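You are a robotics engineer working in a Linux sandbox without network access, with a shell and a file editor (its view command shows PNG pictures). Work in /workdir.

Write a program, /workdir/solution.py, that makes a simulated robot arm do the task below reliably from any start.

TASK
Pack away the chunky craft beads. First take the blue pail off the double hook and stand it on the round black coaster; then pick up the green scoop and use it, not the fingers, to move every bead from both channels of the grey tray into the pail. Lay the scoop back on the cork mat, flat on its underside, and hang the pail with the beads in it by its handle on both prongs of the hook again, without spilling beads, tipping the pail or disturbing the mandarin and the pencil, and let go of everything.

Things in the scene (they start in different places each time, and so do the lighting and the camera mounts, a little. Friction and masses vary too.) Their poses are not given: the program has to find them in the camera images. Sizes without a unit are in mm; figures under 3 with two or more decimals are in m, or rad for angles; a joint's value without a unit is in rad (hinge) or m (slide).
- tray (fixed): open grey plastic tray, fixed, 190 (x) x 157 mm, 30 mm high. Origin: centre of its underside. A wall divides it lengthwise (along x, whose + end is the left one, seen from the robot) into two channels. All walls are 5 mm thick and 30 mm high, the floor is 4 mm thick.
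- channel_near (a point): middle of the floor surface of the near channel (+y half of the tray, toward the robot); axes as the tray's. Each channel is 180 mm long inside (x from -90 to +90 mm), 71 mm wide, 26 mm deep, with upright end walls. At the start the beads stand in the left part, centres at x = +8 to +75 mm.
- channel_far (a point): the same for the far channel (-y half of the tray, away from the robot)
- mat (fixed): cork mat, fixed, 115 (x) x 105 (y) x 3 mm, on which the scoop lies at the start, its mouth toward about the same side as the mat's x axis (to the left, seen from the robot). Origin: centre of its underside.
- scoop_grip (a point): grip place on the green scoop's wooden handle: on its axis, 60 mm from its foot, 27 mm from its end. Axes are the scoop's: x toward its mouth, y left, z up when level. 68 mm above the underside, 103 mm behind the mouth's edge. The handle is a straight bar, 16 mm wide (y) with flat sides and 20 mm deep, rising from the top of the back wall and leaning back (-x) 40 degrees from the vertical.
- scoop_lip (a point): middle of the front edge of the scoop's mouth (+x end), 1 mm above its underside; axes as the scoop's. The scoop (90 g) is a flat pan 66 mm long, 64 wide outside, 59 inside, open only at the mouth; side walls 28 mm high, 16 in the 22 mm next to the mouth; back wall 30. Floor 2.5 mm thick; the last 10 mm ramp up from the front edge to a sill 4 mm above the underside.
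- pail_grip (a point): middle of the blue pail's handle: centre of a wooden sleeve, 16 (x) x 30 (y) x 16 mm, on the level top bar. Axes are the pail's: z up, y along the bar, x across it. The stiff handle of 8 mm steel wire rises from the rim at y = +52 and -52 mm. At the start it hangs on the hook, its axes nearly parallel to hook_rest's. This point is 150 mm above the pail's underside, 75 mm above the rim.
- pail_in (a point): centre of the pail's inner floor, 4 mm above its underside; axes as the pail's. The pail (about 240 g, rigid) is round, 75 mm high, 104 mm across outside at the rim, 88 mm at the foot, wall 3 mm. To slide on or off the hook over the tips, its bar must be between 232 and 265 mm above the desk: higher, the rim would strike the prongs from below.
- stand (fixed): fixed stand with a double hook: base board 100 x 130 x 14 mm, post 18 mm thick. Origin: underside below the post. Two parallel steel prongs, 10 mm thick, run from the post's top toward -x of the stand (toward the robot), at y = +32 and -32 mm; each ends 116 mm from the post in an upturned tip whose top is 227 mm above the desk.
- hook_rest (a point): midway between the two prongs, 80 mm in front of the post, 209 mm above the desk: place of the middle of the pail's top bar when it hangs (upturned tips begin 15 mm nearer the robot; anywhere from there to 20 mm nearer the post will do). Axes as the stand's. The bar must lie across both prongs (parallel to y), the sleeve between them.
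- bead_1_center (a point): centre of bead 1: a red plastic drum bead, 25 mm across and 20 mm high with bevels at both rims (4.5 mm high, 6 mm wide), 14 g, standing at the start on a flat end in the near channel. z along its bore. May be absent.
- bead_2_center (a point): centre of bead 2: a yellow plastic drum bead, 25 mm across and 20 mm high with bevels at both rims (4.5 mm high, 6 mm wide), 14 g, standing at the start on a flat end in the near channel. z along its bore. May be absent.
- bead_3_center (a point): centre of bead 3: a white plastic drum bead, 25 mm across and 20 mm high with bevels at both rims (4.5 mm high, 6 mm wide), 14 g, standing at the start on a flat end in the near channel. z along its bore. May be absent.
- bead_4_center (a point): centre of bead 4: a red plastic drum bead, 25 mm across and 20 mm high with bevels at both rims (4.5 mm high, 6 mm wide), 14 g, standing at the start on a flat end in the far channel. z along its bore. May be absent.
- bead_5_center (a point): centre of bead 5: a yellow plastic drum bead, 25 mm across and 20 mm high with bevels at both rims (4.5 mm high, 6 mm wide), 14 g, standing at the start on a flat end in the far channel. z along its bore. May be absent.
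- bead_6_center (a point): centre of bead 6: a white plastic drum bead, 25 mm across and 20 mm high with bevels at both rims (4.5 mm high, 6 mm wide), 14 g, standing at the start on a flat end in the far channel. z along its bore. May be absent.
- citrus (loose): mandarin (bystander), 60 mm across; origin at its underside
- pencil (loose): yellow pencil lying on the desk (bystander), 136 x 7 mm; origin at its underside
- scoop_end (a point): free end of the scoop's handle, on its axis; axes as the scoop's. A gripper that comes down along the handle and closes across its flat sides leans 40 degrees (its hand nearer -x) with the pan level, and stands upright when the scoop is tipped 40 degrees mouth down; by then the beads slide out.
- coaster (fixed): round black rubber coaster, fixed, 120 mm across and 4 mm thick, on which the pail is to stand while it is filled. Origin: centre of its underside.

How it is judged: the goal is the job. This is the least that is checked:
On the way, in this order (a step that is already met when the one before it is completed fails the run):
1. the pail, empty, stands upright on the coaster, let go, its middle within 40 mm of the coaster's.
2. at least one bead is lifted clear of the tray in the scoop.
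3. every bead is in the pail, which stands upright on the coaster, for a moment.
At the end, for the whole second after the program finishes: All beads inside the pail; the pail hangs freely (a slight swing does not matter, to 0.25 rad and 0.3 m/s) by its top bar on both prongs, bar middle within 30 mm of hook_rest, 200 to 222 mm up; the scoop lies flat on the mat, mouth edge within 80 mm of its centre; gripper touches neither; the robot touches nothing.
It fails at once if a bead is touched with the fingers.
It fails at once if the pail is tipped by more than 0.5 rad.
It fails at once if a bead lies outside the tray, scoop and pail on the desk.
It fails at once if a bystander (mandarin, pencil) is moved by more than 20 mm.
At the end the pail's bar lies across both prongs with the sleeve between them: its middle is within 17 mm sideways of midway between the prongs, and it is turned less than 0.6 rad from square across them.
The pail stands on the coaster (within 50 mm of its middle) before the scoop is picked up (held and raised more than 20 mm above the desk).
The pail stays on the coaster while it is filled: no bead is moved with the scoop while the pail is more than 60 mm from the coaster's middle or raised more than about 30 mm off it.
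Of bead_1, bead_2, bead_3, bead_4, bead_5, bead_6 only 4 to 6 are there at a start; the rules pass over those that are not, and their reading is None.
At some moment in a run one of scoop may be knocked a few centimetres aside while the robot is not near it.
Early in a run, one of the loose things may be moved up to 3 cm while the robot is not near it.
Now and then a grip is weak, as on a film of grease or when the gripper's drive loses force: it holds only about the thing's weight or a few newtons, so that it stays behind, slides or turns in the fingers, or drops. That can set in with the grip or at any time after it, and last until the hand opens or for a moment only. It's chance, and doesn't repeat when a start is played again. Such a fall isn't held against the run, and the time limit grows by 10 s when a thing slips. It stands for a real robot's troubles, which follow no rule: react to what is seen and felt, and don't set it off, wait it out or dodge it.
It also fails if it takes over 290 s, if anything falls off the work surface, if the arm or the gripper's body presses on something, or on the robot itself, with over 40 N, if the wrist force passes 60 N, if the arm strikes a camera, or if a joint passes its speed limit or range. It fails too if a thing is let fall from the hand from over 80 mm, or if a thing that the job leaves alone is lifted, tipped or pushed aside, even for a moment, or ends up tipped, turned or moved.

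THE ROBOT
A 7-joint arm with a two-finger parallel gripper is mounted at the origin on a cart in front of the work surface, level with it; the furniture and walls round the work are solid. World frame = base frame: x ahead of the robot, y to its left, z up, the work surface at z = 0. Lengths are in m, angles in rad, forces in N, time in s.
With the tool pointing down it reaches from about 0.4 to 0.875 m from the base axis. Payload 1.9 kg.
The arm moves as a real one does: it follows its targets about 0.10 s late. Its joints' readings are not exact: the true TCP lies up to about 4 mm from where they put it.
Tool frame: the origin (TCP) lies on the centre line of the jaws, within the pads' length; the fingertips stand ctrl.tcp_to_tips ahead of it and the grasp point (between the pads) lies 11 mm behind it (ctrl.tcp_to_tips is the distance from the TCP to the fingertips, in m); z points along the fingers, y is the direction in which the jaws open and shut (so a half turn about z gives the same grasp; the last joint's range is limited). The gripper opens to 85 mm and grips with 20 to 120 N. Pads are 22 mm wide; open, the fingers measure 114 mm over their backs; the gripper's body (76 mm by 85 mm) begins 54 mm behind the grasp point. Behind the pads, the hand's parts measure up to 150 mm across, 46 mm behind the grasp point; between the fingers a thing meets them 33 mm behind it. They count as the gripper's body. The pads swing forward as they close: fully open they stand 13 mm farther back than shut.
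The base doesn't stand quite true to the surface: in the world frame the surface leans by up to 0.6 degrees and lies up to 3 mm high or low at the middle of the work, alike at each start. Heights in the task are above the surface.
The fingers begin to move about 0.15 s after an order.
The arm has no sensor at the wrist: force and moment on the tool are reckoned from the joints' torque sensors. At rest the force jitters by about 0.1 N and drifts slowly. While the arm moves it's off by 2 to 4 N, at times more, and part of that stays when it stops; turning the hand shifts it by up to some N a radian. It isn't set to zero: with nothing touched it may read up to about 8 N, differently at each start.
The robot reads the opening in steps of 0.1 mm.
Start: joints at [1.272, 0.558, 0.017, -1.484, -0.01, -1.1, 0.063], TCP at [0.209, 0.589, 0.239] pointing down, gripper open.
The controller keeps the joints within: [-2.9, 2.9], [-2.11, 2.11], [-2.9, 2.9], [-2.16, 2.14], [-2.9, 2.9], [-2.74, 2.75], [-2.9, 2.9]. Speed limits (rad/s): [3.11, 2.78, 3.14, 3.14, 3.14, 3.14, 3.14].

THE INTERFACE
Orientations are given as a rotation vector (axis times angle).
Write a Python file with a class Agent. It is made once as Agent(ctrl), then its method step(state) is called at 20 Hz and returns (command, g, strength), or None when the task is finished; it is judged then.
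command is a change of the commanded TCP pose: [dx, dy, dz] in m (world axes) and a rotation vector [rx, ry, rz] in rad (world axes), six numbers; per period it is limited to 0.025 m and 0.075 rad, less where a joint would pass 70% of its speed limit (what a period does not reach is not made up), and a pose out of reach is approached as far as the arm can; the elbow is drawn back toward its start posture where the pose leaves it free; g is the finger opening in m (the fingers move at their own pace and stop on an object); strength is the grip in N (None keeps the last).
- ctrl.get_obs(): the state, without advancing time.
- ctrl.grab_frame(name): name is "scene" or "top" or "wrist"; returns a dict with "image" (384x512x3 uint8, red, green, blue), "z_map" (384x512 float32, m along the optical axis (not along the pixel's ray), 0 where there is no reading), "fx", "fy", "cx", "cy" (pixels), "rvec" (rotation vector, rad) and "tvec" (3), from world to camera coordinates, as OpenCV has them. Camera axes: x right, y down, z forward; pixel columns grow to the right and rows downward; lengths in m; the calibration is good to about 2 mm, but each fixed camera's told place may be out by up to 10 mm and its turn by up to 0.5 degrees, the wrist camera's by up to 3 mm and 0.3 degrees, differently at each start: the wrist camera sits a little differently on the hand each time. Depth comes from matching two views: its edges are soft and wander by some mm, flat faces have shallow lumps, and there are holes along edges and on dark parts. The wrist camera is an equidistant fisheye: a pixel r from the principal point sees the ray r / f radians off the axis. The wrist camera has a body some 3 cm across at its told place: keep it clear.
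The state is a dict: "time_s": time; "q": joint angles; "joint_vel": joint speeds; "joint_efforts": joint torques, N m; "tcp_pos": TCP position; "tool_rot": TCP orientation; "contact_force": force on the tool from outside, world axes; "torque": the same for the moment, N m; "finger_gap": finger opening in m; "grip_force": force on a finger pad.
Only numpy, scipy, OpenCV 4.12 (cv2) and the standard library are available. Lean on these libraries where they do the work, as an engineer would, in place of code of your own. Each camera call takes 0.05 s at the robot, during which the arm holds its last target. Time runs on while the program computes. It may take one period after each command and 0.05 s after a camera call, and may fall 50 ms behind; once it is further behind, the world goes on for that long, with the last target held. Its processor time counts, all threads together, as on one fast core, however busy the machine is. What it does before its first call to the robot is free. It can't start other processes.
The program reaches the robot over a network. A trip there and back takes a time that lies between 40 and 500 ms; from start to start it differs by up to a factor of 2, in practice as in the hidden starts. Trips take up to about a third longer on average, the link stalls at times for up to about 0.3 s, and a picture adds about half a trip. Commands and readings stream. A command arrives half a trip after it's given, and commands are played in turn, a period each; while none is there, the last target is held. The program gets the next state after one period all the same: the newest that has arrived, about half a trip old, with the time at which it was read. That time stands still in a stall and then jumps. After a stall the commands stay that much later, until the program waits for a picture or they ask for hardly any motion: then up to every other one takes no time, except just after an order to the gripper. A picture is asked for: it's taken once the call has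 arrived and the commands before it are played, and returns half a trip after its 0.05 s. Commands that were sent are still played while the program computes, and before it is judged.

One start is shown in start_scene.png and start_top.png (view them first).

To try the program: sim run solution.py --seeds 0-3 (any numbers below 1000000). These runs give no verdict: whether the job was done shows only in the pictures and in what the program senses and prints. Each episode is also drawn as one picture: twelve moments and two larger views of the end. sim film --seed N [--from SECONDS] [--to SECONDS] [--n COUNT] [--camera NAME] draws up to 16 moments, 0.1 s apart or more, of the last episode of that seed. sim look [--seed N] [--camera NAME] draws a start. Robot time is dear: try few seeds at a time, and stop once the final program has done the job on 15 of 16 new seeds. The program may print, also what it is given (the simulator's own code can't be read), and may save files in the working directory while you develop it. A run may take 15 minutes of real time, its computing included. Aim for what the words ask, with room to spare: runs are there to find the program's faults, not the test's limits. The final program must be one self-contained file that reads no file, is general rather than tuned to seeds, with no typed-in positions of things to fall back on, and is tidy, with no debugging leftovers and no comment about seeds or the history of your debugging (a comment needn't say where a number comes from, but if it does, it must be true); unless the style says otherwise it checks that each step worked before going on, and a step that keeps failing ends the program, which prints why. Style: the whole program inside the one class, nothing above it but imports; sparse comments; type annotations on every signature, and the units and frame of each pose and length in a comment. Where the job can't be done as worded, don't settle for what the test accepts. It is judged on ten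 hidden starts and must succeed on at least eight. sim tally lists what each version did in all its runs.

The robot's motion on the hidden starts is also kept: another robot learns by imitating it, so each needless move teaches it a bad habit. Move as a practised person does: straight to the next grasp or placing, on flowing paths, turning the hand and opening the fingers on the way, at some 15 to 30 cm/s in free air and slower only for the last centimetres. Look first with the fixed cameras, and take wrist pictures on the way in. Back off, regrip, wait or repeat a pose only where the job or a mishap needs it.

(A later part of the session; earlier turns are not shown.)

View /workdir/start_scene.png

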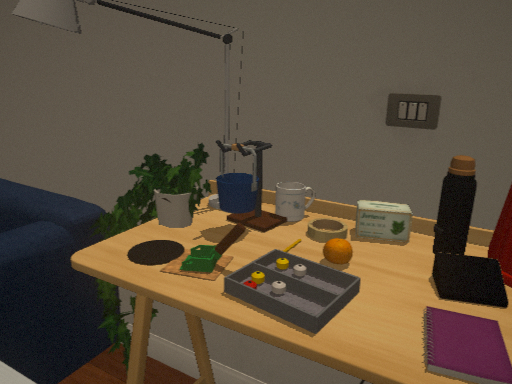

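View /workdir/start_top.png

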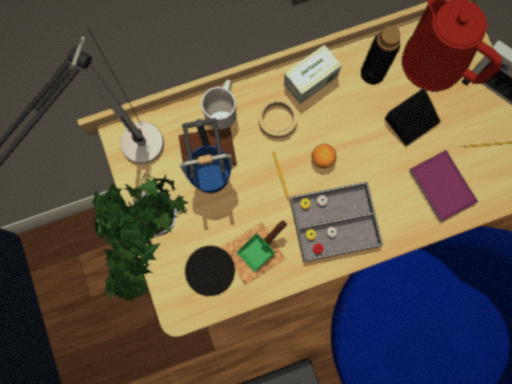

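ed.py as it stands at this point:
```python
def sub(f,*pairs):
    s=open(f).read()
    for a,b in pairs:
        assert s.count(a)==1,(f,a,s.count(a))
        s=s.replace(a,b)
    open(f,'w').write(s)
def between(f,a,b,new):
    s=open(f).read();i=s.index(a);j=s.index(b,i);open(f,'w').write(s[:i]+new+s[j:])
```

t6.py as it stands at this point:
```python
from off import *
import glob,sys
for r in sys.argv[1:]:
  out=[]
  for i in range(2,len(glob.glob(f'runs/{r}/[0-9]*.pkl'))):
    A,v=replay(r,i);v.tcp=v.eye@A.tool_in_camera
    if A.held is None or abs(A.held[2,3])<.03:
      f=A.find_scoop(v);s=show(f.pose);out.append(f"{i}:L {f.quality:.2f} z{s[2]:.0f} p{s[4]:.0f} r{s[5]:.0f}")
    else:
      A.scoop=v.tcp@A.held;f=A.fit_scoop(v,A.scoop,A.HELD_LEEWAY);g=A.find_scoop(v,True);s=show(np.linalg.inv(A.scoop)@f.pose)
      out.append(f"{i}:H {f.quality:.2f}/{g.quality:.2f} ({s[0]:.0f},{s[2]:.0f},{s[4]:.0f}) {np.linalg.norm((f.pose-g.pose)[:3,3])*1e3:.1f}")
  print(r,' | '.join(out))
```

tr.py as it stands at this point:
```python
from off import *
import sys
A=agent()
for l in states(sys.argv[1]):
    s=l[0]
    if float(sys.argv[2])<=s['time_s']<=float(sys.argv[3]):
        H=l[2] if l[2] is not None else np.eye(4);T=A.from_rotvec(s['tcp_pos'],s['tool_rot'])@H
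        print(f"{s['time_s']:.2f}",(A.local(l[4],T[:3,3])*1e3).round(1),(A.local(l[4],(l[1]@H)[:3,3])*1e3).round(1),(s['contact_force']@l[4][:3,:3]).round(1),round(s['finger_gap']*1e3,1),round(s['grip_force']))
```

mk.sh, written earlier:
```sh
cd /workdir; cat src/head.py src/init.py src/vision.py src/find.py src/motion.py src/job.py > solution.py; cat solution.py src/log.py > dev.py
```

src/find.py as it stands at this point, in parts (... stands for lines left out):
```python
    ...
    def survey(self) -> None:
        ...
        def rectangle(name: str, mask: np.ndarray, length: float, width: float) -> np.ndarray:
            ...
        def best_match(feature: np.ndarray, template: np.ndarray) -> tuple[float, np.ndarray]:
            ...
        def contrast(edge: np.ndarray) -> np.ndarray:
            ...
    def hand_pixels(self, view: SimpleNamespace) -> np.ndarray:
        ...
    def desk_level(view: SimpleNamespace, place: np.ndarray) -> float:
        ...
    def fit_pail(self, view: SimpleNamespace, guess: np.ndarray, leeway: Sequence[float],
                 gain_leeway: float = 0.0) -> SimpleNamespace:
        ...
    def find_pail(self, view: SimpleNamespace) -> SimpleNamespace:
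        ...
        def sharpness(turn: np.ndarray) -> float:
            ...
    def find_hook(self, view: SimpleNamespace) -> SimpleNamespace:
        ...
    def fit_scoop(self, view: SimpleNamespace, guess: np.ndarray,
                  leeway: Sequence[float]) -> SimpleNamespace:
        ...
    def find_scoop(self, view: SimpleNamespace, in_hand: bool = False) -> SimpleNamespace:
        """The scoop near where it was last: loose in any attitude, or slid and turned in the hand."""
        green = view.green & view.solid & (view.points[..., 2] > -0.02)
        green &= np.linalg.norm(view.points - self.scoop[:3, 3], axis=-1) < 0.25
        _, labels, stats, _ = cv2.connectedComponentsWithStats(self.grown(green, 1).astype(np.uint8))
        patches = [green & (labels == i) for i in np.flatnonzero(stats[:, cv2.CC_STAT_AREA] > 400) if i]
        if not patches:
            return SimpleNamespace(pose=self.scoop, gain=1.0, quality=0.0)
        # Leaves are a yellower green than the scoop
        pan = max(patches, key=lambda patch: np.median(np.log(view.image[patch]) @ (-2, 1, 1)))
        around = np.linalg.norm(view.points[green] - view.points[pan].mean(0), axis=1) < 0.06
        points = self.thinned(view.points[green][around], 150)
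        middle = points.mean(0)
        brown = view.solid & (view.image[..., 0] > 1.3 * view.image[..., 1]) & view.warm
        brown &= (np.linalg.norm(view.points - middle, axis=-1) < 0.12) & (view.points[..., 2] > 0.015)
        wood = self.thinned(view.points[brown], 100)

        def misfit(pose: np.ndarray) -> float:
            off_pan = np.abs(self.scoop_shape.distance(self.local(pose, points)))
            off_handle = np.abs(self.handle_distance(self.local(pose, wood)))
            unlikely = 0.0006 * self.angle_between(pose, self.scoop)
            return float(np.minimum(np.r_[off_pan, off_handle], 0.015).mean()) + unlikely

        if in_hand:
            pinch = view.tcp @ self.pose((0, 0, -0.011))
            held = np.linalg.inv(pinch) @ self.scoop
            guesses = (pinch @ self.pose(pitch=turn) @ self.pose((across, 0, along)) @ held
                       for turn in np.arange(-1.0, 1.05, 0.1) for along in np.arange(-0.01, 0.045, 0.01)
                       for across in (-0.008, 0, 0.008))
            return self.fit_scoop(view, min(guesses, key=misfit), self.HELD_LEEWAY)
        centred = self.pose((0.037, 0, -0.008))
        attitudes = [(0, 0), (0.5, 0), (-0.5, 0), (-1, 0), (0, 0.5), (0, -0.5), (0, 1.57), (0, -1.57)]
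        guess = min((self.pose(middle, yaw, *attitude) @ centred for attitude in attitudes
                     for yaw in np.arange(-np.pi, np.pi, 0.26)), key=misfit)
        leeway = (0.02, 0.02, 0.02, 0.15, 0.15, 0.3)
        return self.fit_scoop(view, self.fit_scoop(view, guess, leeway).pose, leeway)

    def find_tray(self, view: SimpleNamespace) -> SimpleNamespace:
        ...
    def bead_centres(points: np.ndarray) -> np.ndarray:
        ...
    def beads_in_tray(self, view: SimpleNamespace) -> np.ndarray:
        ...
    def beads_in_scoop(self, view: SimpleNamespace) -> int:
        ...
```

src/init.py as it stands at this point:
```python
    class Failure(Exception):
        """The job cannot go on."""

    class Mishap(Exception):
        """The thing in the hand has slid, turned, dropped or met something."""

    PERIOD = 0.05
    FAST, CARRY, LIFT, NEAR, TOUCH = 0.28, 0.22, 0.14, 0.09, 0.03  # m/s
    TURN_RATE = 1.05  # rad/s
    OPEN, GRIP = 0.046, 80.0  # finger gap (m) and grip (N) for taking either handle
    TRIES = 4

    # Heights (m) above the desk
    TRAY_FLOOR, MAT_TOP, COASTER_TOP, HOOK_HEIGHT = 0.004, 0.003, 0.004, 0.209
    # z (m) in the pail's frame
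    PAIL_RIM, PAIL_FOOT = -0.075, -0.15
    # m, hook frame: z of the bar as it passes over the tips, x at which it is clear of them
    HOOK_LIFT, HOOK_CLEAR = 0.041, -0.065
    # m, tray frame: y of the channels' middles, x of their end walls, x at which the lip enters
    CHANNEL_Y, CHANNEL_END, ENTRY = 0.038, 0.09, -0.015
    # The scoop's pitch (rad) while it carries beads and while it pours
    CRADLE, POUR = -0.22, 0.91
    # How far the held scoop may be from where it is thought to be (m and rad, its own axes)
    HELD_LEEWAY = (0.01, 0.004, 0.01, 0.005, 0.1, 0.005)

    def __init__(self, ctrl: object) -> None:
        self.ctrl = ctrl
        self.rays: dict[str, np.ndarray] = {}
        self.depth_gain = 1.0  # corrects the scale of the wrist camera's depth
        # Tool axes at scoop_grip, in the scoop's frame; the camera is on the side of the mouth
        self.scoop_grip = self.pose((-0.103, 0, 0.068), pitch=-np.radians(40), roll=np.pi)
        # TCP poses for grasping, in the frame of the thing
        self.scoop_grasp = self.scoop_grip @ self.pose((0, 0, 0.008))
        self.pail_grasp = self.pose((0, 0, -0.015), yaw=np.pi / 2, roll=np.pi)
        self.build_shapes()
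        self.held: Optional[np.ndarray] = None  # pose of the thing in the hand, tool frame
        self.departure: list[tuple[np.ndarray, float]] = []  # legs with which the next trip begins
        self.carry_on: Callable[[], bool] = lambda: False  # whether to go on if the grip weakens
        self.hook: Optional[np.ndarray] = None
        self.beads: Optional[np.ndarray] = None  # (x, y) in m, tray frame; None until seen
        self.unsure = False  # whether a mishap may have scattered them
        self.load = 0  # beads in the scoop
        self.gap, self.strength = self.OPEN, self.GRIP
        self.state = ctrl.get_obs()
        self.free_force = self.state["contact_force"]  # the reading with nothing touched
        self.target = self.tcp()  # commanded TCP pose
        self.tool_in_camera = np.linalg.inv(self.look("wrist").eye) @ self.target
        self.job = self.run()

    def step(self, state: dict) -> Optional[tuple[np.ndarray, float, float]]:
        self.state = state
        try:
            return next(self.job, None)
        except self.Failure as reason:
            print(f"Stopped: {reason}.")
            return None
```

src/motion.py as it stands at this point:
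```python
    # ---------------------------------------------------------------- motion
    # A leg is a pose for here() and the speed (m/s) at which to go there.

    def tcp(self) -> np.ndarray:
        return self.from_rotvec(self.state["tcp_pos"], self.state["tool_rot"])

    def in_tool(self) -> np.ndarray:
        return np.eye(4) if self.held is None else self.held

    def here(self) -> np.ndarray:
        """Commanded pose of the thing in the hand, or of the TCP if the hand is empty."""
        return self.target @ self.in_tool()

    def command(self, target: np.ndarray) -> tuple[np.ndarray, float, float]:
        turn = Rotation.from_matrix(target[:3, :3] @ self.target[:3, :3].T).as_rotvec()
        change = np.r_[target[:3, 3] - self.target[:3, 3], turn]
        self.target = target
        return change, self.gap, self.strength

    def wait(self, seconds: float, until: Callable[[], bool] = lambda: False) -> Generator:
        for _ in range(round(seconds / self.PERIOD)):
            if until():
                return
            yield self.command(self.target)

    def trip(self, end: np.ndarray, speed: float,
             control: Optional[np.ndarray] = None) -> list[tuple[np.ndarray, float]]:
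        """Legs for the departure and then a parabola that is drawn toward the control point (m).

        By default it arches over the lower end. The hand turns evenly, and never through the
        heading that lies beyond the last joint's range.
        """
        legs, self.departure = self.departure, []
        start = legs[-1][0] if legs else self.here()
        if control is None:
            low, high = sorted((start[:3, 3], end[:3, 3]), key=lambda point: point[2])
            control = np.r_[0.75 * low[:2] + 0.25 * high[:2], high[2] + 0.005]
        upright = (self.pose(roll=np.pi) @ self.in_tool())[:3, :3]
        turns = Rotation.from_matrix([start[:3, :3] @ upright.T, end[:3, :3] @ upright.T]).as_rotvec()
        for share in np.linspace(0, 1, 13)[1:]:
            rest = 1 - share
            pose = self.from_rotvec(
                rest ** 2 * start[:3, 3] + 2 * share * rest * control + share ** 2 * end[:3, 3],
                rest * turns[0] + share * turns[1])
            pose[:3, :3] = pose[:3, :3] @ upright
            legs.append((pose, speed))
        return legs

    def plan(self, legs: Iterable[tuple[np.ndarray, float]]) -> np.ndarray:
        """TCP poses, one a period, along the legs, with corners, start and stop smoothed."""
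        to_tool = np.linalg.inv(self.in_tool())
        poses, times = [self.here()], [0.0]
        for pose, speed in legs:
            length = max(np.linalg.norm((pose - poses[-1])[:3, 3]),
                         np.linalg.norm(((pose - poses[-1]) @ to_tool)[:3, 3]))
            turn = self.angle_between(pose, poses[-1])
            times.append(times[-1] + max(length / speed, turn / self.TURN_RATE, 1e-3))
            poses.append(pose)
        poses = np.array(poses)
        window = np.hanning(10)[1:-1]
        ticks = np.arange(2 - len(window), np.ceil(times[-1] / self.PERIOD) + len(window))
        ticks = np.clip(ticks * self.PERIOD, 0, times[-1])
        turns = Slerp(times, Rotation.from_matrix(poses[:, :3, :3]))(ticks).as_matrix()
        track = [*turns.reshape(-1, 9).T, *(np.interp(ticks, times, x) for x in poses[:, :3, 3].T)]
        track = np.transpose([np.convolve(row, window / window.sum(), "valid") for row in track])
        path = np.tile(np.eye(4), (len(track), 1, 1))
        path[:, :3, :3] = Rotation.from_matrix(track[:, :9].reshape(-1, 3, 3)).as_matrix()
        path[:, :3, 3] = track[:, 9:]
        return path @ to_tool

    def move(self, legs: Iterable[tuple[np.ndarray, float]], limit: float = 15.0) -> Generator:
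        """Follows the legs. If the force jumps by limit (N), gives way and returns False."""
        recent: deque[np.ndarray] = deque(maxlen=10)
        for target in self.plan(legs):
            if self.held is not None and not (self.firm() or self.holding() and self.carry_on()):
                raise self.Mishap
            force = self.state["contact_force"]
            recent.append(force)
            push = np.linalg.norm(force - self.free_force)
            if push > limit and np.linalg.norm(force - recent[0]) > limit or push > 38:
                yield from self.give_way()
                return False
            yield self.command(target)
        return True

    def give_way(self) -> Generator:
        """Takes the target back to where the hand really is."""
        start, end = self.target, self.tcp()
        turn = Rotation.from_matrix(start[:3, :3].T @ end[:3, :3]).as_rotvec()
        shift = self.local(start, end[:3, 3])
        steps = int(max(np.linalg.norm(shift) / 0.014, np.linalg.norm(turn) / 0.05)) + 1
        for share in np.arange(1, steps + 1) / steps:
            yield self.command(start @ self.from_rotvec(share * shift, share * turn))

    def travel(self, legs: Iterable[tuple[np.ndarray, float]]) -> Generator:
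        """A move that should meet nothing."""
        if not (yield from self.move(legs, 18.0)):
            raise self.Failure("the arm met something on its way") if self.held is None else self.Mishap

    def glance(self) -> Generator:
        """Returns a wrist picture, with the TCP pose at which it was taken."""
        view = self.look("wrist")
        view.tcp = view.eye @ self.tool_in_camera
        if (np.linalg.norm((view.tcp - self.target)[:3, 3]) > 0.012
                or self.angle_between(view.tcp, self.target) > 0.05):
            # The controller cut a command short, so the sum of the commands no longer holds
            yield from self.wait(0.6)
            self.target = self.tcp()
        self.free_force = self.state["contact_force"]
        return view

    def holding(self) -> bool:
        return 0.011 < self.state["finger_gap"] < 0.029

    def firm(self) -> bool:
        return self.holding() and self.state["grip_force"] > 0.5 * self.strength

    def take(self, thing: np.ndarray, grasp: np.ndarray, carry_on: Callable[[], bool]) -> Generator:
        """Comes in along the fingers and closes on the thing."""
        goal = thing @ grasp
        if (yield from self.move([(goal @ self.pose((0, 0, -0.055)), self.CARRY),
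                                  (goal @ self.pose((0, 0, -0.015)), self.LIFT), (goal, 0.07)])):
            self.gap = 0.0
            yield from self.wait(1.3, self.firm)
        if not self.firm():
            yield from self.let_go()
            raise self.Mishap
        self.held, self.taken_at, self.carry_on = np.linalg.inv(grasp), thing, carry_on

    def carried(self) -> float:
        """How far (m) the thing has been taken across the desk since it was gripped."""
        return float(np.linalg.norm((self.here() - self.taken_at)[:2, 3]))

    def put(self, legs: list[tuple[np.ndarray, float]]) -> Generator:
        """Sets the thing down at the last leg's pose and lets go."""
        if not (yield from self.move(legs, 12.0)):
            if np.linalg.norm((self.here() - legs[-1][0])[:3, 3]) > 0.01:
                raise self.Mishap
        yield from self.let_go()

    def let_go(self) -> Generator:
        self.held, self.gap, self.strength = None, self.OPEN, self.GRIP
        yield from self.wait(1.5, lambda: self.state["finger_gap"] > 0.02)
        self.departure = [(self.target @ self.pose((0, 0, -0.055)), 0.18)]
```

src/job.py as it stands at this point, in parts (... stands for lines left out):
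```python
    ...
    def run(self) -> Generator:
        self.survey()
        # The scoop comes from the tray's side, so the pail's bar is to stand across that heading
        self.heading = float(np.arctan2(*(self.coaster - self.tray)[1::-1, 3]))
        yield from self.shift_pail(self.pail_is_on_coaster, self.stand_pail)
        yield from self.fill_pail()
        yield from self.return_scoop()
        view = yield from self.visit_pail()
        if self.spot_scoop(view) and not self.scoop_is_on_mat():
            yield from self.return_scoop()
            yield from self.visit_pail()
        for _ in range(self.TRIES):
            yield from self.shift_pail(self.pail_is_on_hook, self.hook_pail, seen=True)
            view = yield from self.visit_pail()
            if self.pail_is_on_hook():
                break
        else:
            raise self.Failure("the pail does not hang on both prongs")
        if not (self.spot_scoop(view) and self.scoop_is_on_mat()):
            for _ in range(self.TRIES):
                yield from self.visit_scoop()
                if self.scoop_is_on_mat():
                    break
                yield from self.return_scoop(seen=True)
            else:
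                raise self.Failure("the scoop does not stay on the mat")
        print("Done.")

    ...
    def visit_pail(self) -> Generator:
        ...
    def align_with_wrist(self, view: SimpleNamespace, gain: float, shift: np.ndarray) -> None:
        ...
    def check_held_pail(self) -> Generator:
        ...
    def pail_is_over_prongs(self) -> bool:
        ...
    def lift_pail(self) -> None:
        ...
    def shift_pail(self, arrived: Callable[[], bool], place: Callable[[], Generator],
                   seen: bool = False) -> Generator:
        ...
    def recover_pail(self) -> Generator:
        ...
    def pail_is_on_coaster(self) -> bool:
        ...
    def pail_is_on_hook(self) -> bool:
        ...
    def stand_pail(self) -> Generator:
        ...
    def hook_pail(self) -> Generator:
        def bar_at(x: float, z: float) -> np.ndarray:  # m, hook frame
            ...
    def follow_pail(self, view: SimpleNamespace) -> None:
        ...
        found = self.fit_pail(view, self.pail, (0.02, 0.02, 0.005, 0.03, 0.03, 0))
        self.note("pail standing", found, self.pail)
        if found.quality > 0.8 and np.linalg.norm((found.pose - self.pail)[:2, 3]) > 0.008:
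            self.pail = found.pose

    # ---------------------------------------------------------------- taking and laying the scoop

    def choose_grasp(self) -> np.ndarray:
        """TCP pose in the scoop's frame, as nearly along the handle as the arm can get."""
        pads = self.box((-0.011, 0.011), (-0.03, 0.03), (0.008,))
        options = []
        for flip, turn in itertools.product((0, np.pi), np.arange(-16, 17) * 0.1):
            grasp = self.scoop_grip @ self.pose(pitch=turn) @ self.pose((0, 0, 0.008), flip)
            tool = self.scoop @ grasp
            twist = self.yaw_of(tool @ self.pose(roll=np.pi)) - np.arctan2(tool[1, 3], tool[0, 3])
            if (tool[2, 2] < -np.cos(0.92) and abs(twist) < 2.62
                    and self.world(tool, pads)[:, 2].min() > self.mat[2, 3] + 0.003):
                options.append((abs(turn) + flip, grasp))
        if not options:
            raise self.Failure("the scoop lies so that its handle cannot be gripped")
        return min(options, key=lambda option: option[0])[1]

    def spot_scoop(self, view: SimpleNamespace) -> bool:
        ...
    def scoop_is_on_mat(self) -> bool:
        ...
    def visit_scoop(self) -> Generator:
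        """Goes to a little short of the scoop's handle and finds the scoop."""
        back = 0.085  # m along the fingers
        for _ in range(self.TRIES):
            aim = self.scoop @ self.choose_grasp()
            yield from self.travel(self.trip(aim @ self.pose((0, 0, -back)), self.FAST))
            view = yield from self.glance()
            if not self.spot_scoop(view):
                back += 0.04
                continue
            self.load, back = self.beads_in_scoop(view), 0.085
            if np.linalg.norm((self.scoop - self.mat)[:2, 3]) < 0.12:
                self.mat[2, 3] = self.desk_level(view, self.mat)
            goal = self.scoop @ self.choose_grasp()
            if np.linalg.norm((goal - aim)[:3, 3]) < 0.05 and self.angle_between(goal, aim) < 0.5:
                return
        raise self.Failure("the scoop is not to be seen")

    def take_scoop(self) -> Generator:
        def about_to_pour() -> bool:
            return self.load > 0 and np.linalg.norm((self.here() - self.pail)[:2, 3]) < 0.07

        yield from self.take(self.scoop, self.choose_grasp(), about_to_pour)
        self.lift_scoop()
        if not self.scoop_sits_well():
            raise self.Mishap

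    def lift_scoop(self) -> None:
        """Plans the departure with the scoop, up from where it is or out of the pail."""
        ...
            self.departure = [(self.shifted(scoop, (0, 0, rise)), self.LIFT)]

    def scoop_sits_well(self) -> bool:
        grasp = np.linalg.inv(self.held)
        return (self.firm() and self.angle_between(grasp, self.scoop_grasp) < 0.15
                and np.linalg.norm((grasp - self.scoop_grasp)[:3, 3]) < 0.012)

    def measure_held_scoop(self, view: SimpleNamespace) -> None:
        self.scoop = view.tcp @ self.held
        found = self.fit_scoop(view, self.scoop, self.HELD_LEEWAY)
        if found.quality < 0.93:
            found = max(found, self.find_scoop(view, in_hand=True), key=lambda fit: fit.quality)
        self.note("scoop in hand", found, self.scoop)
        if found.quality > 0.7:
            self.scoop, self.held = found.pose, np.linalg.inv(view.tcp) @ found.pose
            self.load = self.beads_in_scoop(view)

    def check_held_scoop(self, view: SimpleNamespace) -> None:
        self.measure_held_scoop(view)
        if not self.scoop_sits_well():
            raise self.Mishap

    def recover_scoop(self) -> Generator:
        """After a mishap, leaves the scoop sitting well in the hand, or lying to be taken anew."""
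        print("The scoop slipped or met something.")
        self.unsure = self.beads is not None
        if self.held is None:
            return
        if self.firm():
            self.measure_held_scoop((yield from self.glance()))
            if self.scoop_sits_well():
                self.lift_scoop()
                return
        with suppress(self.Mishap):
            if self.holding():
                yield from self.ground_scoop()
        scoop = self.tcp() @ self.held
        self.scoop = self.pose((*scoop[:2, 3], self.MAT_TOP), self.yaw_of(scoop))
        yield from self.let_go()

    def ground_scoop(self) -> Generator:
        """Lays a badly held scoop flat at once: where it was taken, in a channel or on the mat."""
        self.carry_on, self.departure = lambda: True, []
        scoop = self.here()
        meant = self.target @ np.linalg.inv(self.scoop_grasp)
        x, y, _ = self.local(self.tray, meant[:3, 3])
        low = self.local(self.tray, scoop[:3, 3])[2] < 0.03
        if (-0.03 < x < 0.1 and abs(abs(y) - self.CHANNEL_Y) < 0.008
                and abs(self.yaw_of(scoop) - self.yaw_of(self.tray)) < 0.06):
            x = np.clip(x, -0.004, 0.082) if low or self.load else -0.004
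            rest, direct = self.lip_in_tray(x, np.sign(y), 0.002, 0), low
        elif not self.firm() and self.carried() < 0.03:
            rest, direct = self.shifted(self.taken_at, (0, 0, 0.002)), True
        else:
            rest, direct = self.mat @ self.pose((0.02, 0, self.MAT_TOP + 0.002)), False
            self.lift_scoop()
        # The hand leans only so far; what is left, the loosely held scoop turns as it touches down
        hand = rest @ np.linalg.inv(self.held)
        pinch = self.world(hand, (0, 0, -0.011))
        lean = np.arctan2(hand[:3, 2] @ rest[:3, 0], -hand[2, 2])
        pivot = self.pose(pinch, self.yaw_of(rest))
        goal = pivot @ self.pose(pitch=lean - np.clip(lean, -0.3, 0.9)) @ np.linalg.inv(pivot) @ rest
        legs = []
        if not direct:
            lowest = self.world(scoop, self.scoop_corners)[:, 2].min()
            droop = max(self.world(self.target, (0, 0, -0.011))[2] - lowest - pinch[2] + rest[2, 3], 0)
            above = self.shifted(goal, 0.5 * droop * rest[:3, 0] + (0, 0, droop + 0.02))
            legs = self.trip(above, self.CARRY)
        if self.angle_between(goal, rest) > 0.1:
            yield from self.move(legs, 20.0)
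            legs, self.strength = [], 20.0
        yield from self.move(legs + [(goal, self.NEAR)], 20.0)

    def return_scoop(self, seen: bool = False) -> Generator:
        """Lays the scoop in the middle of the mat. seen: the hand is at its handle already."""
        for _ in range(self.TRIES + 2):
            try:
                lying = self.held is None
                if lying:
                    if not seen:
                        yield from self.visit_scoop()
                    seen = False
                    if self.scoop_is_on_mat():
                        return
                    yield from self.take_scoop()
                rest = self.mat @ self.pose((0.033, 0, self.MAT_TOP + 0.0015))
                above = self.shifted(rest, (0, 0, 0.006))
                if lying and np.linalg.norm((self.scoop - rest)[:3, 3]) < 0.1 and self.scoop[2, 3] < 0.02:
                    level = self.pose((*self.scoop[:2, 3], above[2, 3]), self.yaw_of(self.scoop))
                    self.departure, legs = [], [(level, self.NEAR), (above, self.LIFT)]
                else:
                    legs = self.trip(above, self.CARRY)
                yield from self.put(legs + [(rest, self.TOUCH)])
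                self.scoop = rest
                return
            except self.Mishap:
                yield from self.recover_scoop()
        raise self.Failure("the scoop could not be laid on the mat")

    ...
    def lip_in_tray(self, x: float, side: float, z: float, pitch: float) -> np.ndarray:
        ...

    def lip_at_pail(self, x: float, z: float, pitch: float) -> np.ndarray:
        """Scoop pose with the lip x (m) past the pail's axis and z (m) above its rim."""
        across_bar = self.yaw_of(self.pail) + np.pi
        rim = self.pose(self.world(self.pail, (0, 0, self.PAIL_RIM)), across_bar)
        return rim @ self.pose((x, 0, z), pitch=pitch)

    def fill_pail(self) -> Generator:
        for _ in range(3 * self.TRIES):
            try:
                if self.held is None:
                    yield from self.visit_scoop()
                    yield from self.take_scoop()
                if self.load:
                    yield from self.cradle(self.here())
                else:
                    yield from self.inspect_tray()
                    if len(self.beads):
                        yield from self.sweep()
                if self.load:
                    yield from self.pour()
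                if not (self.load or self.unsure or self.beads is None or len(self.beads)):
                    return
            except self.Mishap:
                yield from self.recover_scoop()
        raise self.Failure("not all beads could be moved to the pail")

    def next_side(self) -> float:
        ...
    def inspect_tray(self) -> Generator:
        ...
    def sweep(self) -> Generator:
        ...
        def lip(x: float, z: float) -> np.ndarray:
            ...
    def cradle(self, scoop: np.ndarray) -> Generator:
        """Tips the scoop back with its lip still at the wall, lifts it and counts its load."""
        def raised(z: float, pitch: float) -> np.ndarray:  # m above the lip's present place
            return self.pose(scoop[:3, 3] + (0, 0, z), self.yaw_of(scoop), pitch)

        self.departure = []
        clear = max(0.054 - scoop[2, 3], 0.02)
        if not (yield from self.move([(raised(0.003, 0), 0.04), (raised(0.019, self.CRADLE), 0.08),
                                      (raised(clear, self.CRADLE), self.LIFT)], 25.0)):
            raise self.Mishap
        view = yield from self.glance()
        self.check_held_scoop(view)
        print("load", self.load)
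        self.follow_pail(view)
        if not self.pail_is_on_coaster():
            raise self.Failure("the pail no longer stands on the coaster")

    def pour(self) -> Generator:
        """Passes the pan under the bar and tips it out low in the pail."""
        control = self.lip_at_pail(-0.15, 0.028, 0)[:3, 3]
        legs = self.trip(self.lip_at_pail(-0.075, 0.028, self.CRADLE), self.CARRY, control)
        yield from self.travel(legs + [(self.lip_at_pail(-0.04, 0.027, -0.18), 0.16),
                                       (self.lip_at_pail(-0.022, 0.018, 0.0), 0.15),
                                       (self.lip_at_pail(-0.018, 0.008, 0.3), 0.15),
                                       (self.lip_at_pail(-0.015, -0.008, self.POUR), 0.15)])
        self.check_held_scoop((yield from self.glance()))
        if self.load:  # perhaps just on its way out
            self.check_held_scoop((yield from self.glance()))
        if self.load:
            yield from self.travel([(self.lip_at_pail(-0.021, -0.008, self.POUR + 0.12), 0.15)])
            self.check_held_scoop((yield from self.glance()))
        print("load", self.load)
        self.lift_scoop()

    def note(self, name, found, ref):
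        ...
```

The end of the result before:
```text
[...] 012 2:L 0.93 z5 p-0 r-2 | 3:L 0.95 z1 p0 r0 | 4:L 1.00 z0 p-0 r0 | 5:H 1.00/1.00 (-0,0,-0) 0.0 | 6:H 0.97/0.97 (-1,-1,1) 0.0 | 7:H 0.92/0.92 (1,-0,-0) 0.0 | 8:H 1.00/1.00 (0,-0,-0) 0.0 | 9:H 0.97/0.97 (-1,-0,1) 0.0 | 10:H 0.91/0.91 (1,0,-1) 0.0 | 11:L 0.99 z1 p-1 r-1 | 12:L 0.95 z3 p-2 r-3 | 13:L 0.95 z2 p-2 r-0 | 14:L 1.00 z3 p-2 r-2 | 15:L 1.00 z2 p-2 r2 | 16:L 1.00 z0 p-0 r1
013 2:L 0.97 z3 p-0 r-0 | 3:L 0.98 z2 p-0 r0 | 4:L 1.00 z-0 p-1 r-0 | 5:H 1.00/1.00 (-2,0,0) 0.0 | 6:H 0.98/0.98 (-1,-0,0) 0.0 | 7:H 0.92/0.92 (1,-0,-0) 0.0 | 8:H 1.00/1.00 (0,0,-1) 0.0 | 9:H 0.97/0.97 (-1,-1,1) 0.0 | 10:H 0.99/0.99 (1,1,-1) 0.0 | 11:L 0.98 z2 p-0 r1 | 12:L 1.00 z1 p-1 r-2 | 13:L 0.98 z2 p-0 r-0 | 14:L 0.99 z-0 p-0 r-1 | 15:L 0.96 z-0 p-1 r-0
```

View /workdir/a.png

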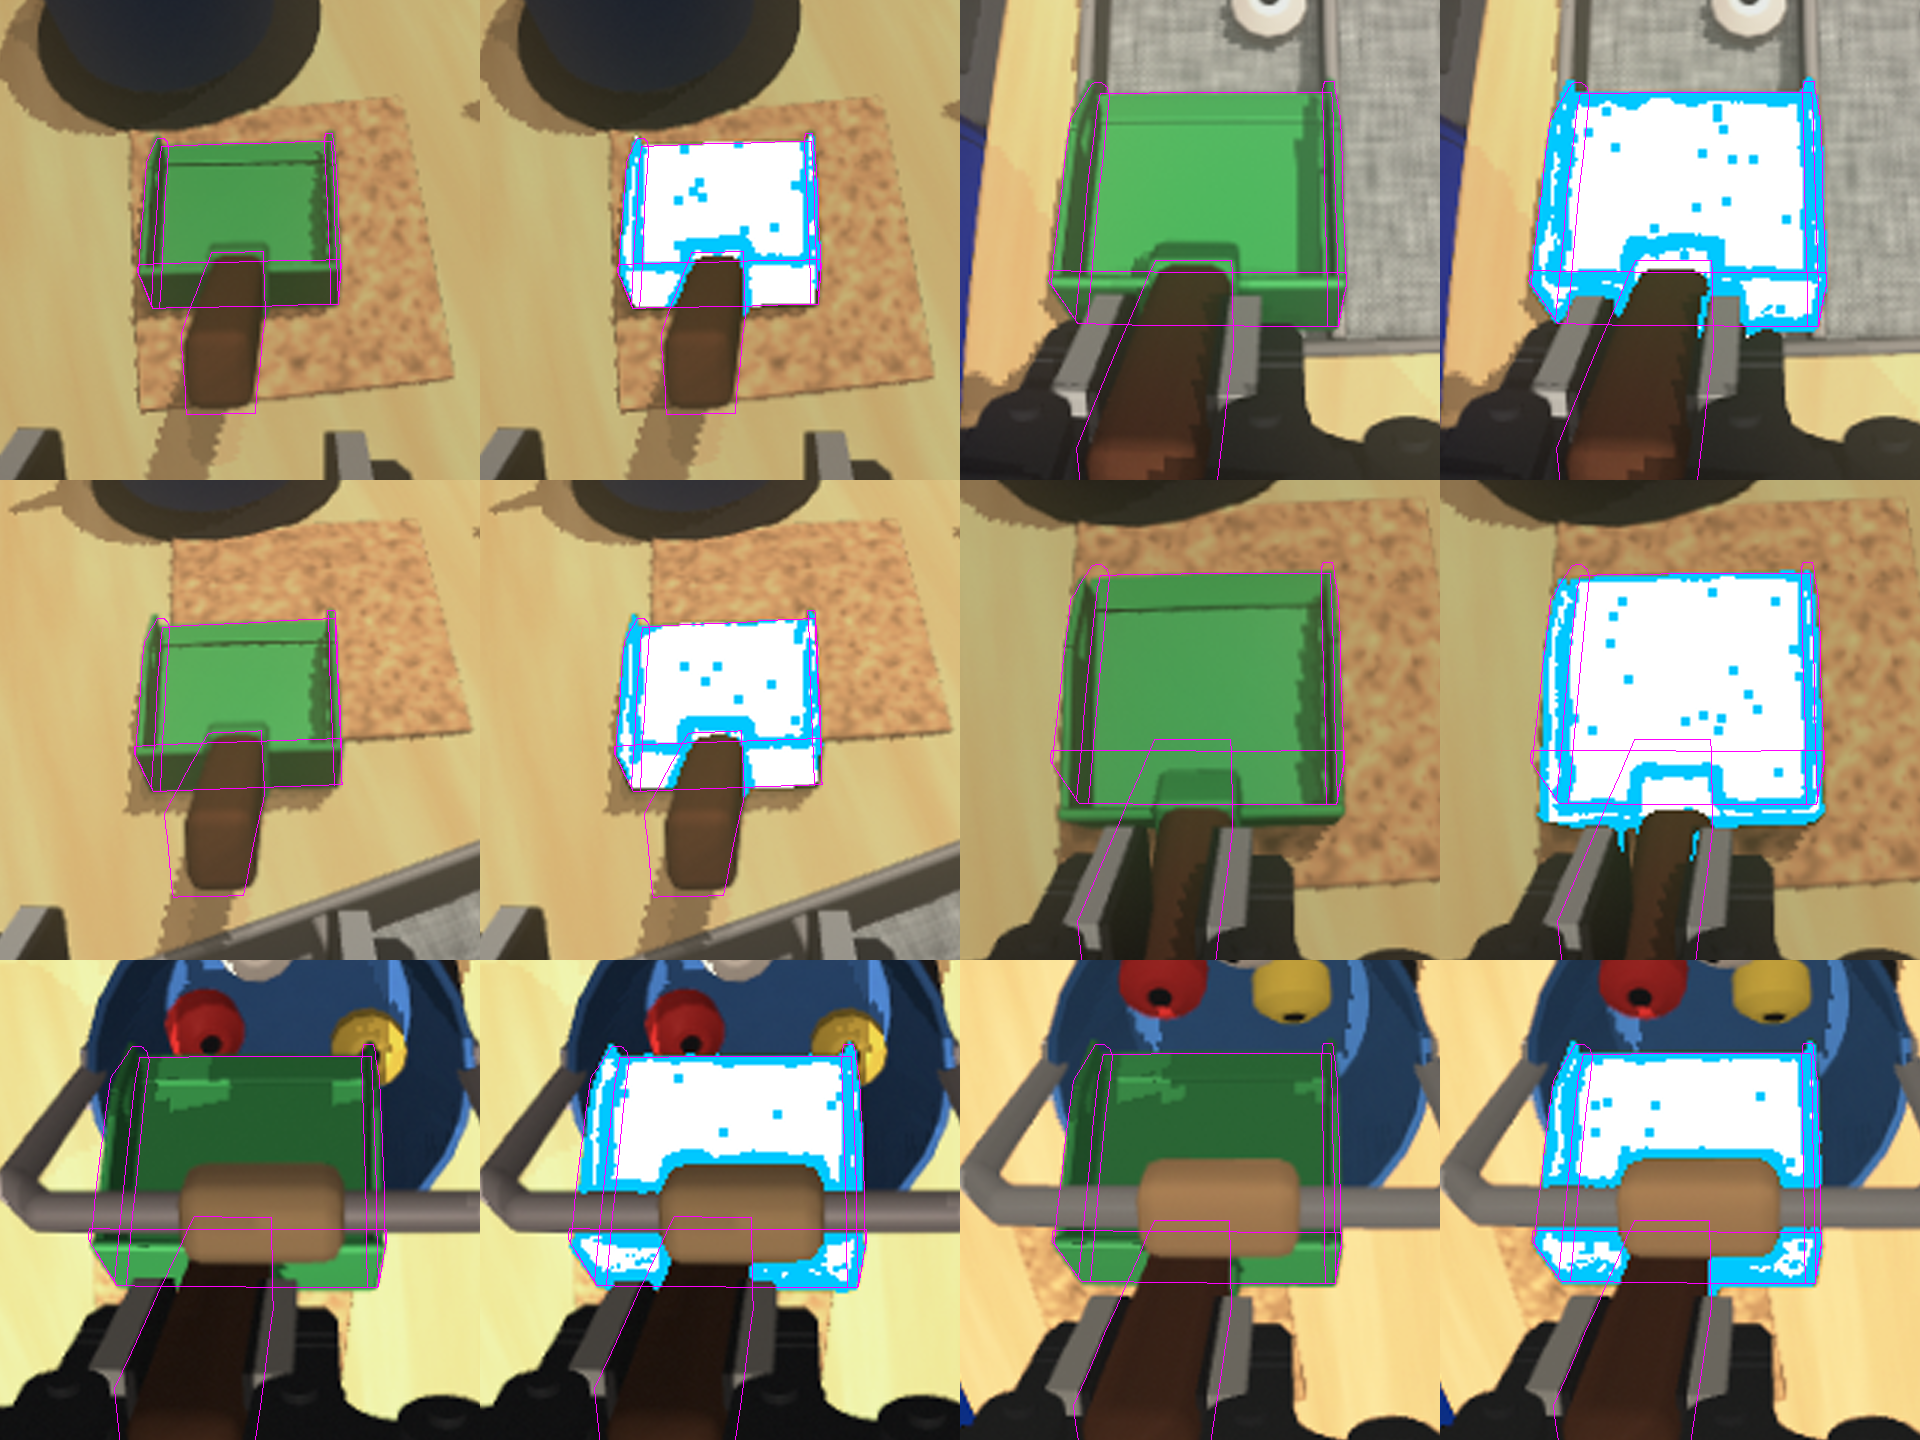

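```bash
cd /workdir; python3 - <<'E'
from ed import *
between('src/find.py',"        if in_hand:\n","        centred =","")
between('src/find.py',"        attitudes = [","        leeway = (0.02, 0.02, 0.02, 0.15",'''        if in_hand:  # the pads leave it free only to slide and turn in their own plane
            x, _, z = self.local(self.scoop, middle)
            guess = min((self.scoop @ self.pose((x, 0, z), pitch=turn) @ centred
                         for turn in np.arange(-1.0, 1.05, 0.1)), key=misfit)
            return self.fit_scoop(view, guess, self.HELD_LEEWAY)
        attitudes = [(0, 0), (0.5, 0), (-0.5, 0), (-1, 0), (0, 0.5), (0, -0.5), (0, 1.57), (0, -1.57)]
        guess = min((self.pose(middle, yaw, *attitude) @ centred for attitude in attitudes
                     for yaw in np.arange(-np.pi, np.pi, 0.26)), key=misfit)
''')
sub('src/init.py',("TURN_RATE = 1.05","TURN_RATE = 0.97"),("        self.hook: Optional","        self.settling = 0  # periods for which the pads, just shut, may still press the thing down\n        self.hook: Optional"))
sub('src/motion.py',
('''            if push > limit and np.linalg.norm(force - recent[0]) > limit or push > 38:
''','''            self.settling -= 1
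            jump = self.settling < 0 and min(push, np.linalg.norm(force - recent[0])) > limit
            if jump or push > 38:
'''),
('''        """Takes the target back to where the hand really is."""
        start, end = self.target, self.tcp()
''','''        """Takes the target back to where the hand really is, and a little off what it met."""
        push = self.state["contact_force"] - self.free_force
        start, end = self.target, self.shifted(self.tcp(), 0.002 * push / np.linalg.norm(push))
'''),
("np.linalg.inv(grasp), thing, carry_on\n","np.linalg.inv(grasp), thing, carry_on\n        self.settling = 14\n"))
sub('src/job.py',
('''        yield from self.shift_pail(self.pail_is_on_coaster, self.stand_pail)
''','''        for _ in range(self.TRIES):
            yield from self.shift_pail(self.pail_is_on_coaster, self.stand_pail)
            self.follow_pail((yield from self.visit_scoop()))
            if self.pail_is_on_coaster():
                break
        else:
            raise self.Failure("the pail does not stand on the coaster")
'''),
('''    def fill_pail(self) -> Generator:
        for _ in range(3 * self.TRIES):
            try:
                if self.held is None:
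                    yield from self.visit_scoop()
''','''    def fill_pail(self) -> Generator:
        """Begins with the hand at the scoop's handle, and ends with the last pour."""
        for attempt in range(3 * self.TRIES):
            try:
                if self.held is None:
                    if attempt:
                        yield from self.visit_scoop()
'''),
("    def choose_grasp(self) -> np.ndarray:","    def choose_grasp(self) -> Optional[np.ndarray]:"),
('''        if not options:
            raise self.Failure("the scoop lies so that its handle cannot be gripped")
        return min(options, key=lambda option: option[0])[1]
''','''        return min(options, key=lambda option: option[0])[1] if options else None

    def scoop_approach(self) -> np.ndarray:
        """TCP pose for grasping the scoop; failing that, one that points at it."""
        grasp = self.choose_grasp()
        if grasp is not None:
            return self.scoop @ grasp
        middle = self.world(self.scoop, (-0.05, 0, 0.02))
        return self.pose((*middle[:2], 0.09), self.heading, roll=np.pi)
'''),
("aim = self.scoop @ self.choose_grasp()","aim = self.scoop_approach()"),("goal = self.scoop @ self.choose_grasp()","goal = self.scoop_approach()"),
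("self.angle_between(goal, aim) < 0.5:\n                return\n","self.angle_between(goal, aim) < 0.5:\n                return view\n"),
("and finds the scoop.\"\"\"","and finds the scoop; returns the picture.\"\"\""),
('''        yield from self.take(self.scoop, self.choose_grasp(), about_to_pour)
''','''        grasp = self.choose_grasp()
        if grasp is None:
            raise self.Failure("the scoop lies so that its handle cannot be gripped")
        yield from self.take(self.scoop, grasp, about_to_pour)
'''),
('''                self.measure_held_scoop((yield from self.glance()))
            if self.scoop_sits_well():''' if False else '''            self.measure_held_scoop((yield from self.glance()))
            if self.scoop_sits_well():''','''            if self.measure_held_scoop((yield from self.glance())) and self.scoop_sits_well():'''),
("self.MAT_TOP + 0.0015))\n                above = self.shifted(rest, (0, 0, 0.006))","self.MAT_TOP + 0.003))\n                above = self.shifted(rest, (0, 0, 0.007))"),
("[(level, self.NEAR), (above, self.LIFT)]","[(level, 0.05), (above, self.NEAR)]"),
("                    legs = self.trip(above, self.CARRY)\n                yield","                    legs = self.trip(self.shifted(rest, (0, 0, 0.02)), self.CARRY) + [(above, self.NEAR)]\n                yield"),
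('''        def raised(z: float, pitch: float) -> np.ndarray:  # m above the lip's present place
            return self.pose(scoop[:3, 3] + (0, 0, z), self.yaw_of(scoop), pitch)
''','''        def raised(x: float, z: float, pitch: float) -> np.ndarray:  # m from where the lip is now
            return self.pose(scoop[:3, 3], self.yaw_of(scoop)) @ self.pose((x, 0, z), pitch=pitch)
'''),
('''[(raised(0.003, 0), 0.04), (raised(0.019, self.CRADLE), 0.08),
                                      (raised(clear, self.CRADLE), self.LIFT)], 25.0)):''','''[(raised(0, 0.003, 0), 0.04),
                                      (raised(-0.002, 0.019, self.CRADLE), 0.08),
                                      (raised(-0.004, clear, self.CRADLE), self.LIFT)], 25.0)):'''),
)
between('src/job.py',"    def measure_held_scoop","    def recover_scoop",'''    def measure_held_scoop(self, view: SimpleNamespace, slack: float = 0.0) -> bool:
        """Updates the scoop's load and, if it moved more than slack (m), its pose in the hand."""
        self.scoop = view.tcp @ self.held
        found = self.fit_scoop(view, self.scoop, self.HELD_LEEWAY)
        if found.quality < 0.9:
            found = max(found, self.find_scoop(view, in_hand=True), key=lambda fit: fit.quality)
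        self.note("scoop in hand", found, self.scoop)
        if found.quality < 0.8:
            return False
        moved = self.world(found.pose - self.scoop, self.pan_rim)
        if np.linalg.norm(moved, axis=1).max() > slack:
            self.scoop, self.held = found.pose, np.linalg.inv(view.tcp) @ found.pose
        self.load = self.beads_in_scoop(view)
        return True

    def check_held_scoop(self, view: SimpleNamespace, slack: float = 0.0) -> None:
        if not (self.measure_held_scoop(view, slack) and self.scoop_sits_well()):
            raise self.Mishap

''')
between('src/job.py',"        self.check_held_scoop((yield from self.glance()))\n        if self.load:  #",'        print("load", self.load)\n        self.lift_scoop','''        for look in range(3):
            if look == 2:  # a bead is stuck, and not just on its way out
                yield from self.travel([(self.lip_at_pail(-0.021, -0.008, self.POUR + 0.12), 0.15)])
            self.check_held_scoop((yield from self.glance()), slack=0.004)  # the bar hides much
            if not self.load:
                break
''')
E
sh mk.sh; python3 t6.py 011 005 007; python3 tr.py 007 24.0 28 | awk 'NR%3==0'; awk "/^seed 4: /{p=1;print;next} /^seed/{p=0} p" out_4-11.txt | grep "in hand"
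```

```text
011 2:L 0.95 z9 p-1 r-3 | 3:L 0.94 z3 p0 r0 | 4:L 1.00 z3 p-1 r0 | 5:H 1.00/1.00 (-11,-2,3) 0.0 | 6:H 1.00/1.00 (-4,1,3) 0.0 | 7:H 1.00/1.00 (1,0,-1) 0.0 | 8:H 1.00/1.00 (0,-1,0) 0.0 | 9:H 0.95/0.95 (-0,-1,0) 0.0 | 10:H 1.00/0.94 (0,-0,-0) 2.7 | 11:H 1.00/1.00 (1,-0,-0) 0.1 | 12:H 1.00/1.00 (-1,-1,1) 0.0 | 13:H 1.00/1.00 (1,0,-1) 2.5 | 14:L 0.94 z11 p-10 r1 | 15:L 1.00 z13 p-11 r-2 | 16:H 0.77/0.99 (2,3,0) 7.2 | 17:L 0.95 z3 p-0 r1 | 18:L 0.95 z4 p-2 r0 | 19:L 0.96 z2 p-1 r-2
005 2:L 0.95 z12 p-1 r-2 | 3:L 0.98 z3 p-1 r-0 | 4:L 1.00 z2 p-1 r1 | 5:H 1.00/1.00 (-1,0,0) 0.0 | 6:H 0.93/0.93 (-18,-21,9) 3.4 | 7:H 0.91/0.91 (-1,-2,4) 0.3 | 8:L 0.95 z4 p-1 r2 | 9:H 0.96/0.96 (1,0,0) 0.0 | 10:H 1.00/0.98 (0,0,-0) 0.1 | 11:H 1.00/1.00 (1,-0,-0) 0.0 | 12:H 0.96/0.96 (-1,-1,1) 0.1 | 13:H 1.00/0.92 (1,0,-0) 2.4 | 14:L 0.96 z8 p-8 r1 | 15:L 0.99 z5 p-5 r10 | 16:L 0.98 z8 p-6 r0 | 17:L 0.99 z8 p-8 r-2 | 18:L 1.00 z2 p-1 r-1
007 2:L 0.93 z5 p-1 r-2 | 3:L 0.98 z0 p-1 r-0 | 4:L 1.00 z0 p-0 r0 | 5:H 1.00/1.00 (-2,1,-0) 0.0 | 6:H 0.93/0.93 (-1,-1,1) 3.1 | 7:H 0.93/0.88 (1,0,-1) 1.7 | 8:H 1.00/1.00 (-8,-12,6) 2.9 | 9:H 1.00/1.00 (1,1,-0) 2.8 | 10:H 1.00/0.84 (-0,0,-0) 4.4 | 11:L 0.98 z-0 p-1 r1 | 12:L 0.96 z2 p-1 r-1 | 13:L 0.95 z-0 p-1 r-2
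24.42 [321.5 -36.2  71.9] [318.2 -36.5  72.8] [ 0.9  3.  -1.4] 15.0 87
24.56 [320.3 -36.5  71.6] [312.1 -35.9  85.1] [ 0.8  2.7 -1.8] 15.0 87
24.71 [315.7 -34.8  72.7] [295.7 -34.   96. ] [ 2.1  2.1 -1.2] 15.0 87
24.86 [309.  -33.   83.6] [268.9 -31.2  98.5] [ 1.6  2.5 -1.8] 15.0 87
25.01 [292.1 -31.5  95.3] [234.7 -30.5  99.3] [ 0.2  3.6 -0.4] 15.0 87
25.16 [261.8 -29.1 100.8] [195.7 -31.5  99.1] [ 0.5  1.5 -2.2] 15.0 87
25.31 [225.8 -27.6 100.4] [156.5 -32.7  97.4] [-1.6  3.  -2.7] 15.0 87
25.47 [186.1 -28.3  99.6] [117.7 -33.8  93.7] [-0.9  2.8 -2.6] 15.0 87
25.62 [149.3 -30.6  98.3] [ 79.6 -35.   87.4] [ 0.   1.2 -3.1] 15.0 87
25.76 [114.9 -33.1  95.1] [ 42.9 -36.2  77.6] [-1.7  2.7 -1. ] 15.0 87
25.92 [ 74.8 -34.2  88.1] [  9.1 -37.2  63.4] [ 0.6  2.4 -1.4] 15.0 87
25.98 [ 58.4 -34.7  84.1] [-11.4 -37.9  51.4] [ 0.8  2.3 -2.2] 15.0 87
26.21 [  9.9 -35.9  63.4] [-15. -38.  49.] [-1.5  0.8 -5.2] 15.0 87
26.92 [-24.  -39.2  39.3] [-23.  -38.9  39.1] [ 0.5  3.9 -3.8] 15.1 79
27.06 [-24.4 -39.3  40.4] [-17.  -38.2  35.5] [ 0.2  3.9 -3.8] 15.1 79
27.22 [-23.8 -38.9  45.4] [-15. -38.  24.] [ 0.4  1.5 -0.5] 15.1 79
27.36 [-20.3 -37.2  36.7] [-13.5 -38.   12.6] [-0.1  0.6 -0.5] 15.1 79
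27.52 [-15.2 -35.3  21.5] [ -8.  -38.    7.2] [-1.9  1.6 -2.1] 15.1 79
27.66 [-13.3 -36.9  13.8] [  0.8 -38.    6.4] [-2.9  3.  -1.2] 15.1 79
27.80 [ -7.5 -38.9   8.5] [ 11.4 -38.    6. ] [-2.2  2.2 -3.1] 15.1 79
27.97 [  2.7 -38.4   7.5] [ 22.8 -38.    5.4] [-3.5  2.7  0.5] 15.1 79
    9.1 pail in hand [528.3 32.0 199.9 -91.8 -0.8 1.0] d=[-1.1 -1.3 2.3 1.0 -0.6 0.8] q=0.88
    17.2 scoop in hand [467.0 -322.8 51.0 92.0 12.1 -0.1] d=[-1.8 -0.3 0.8 -0.0 -0.5 -0.0] q=1.00
    21.4 scoop in hand [461.5 -214.1 52.6 93.3 -11.6 0.1] d=[-0.9 0.1 -0.7 0.0 1.0 -0.0] q=0.99
    24.2 scoop in hand [521.2 29.1 66.9 86.6 50.1 0.3] d=[0.8 0.4 0.5 0.0 -0.7 0.0] q=0.93
    26.6 scoop in hand [543.3 -324.3 32.7 92.8 18.2 0.5] d=[-8.6 -0.8 -12.0 -0.1 5.8 -0.1] q=1.00
    30.9 scoop in hand [538.1 -212.2 54.8 93.2 -12.7 -0.2] d=[0.4 0.6 1.0 0.1 -0.1 -0.0] q=1.00
    33.7 scoop in hand [524.1 25.7 68.4 86.3 50.7 0.0] d=[0.1 -0.1 0.1 0.1 -0.1 -0.1] q=1.00
    43.0 pail in hand [650.1 -96.1 249.8 -4.9 -0.3 -0.6] d=[0.0 1.9 1.4 0.4 -0.0 -0.7] q=0.90
```

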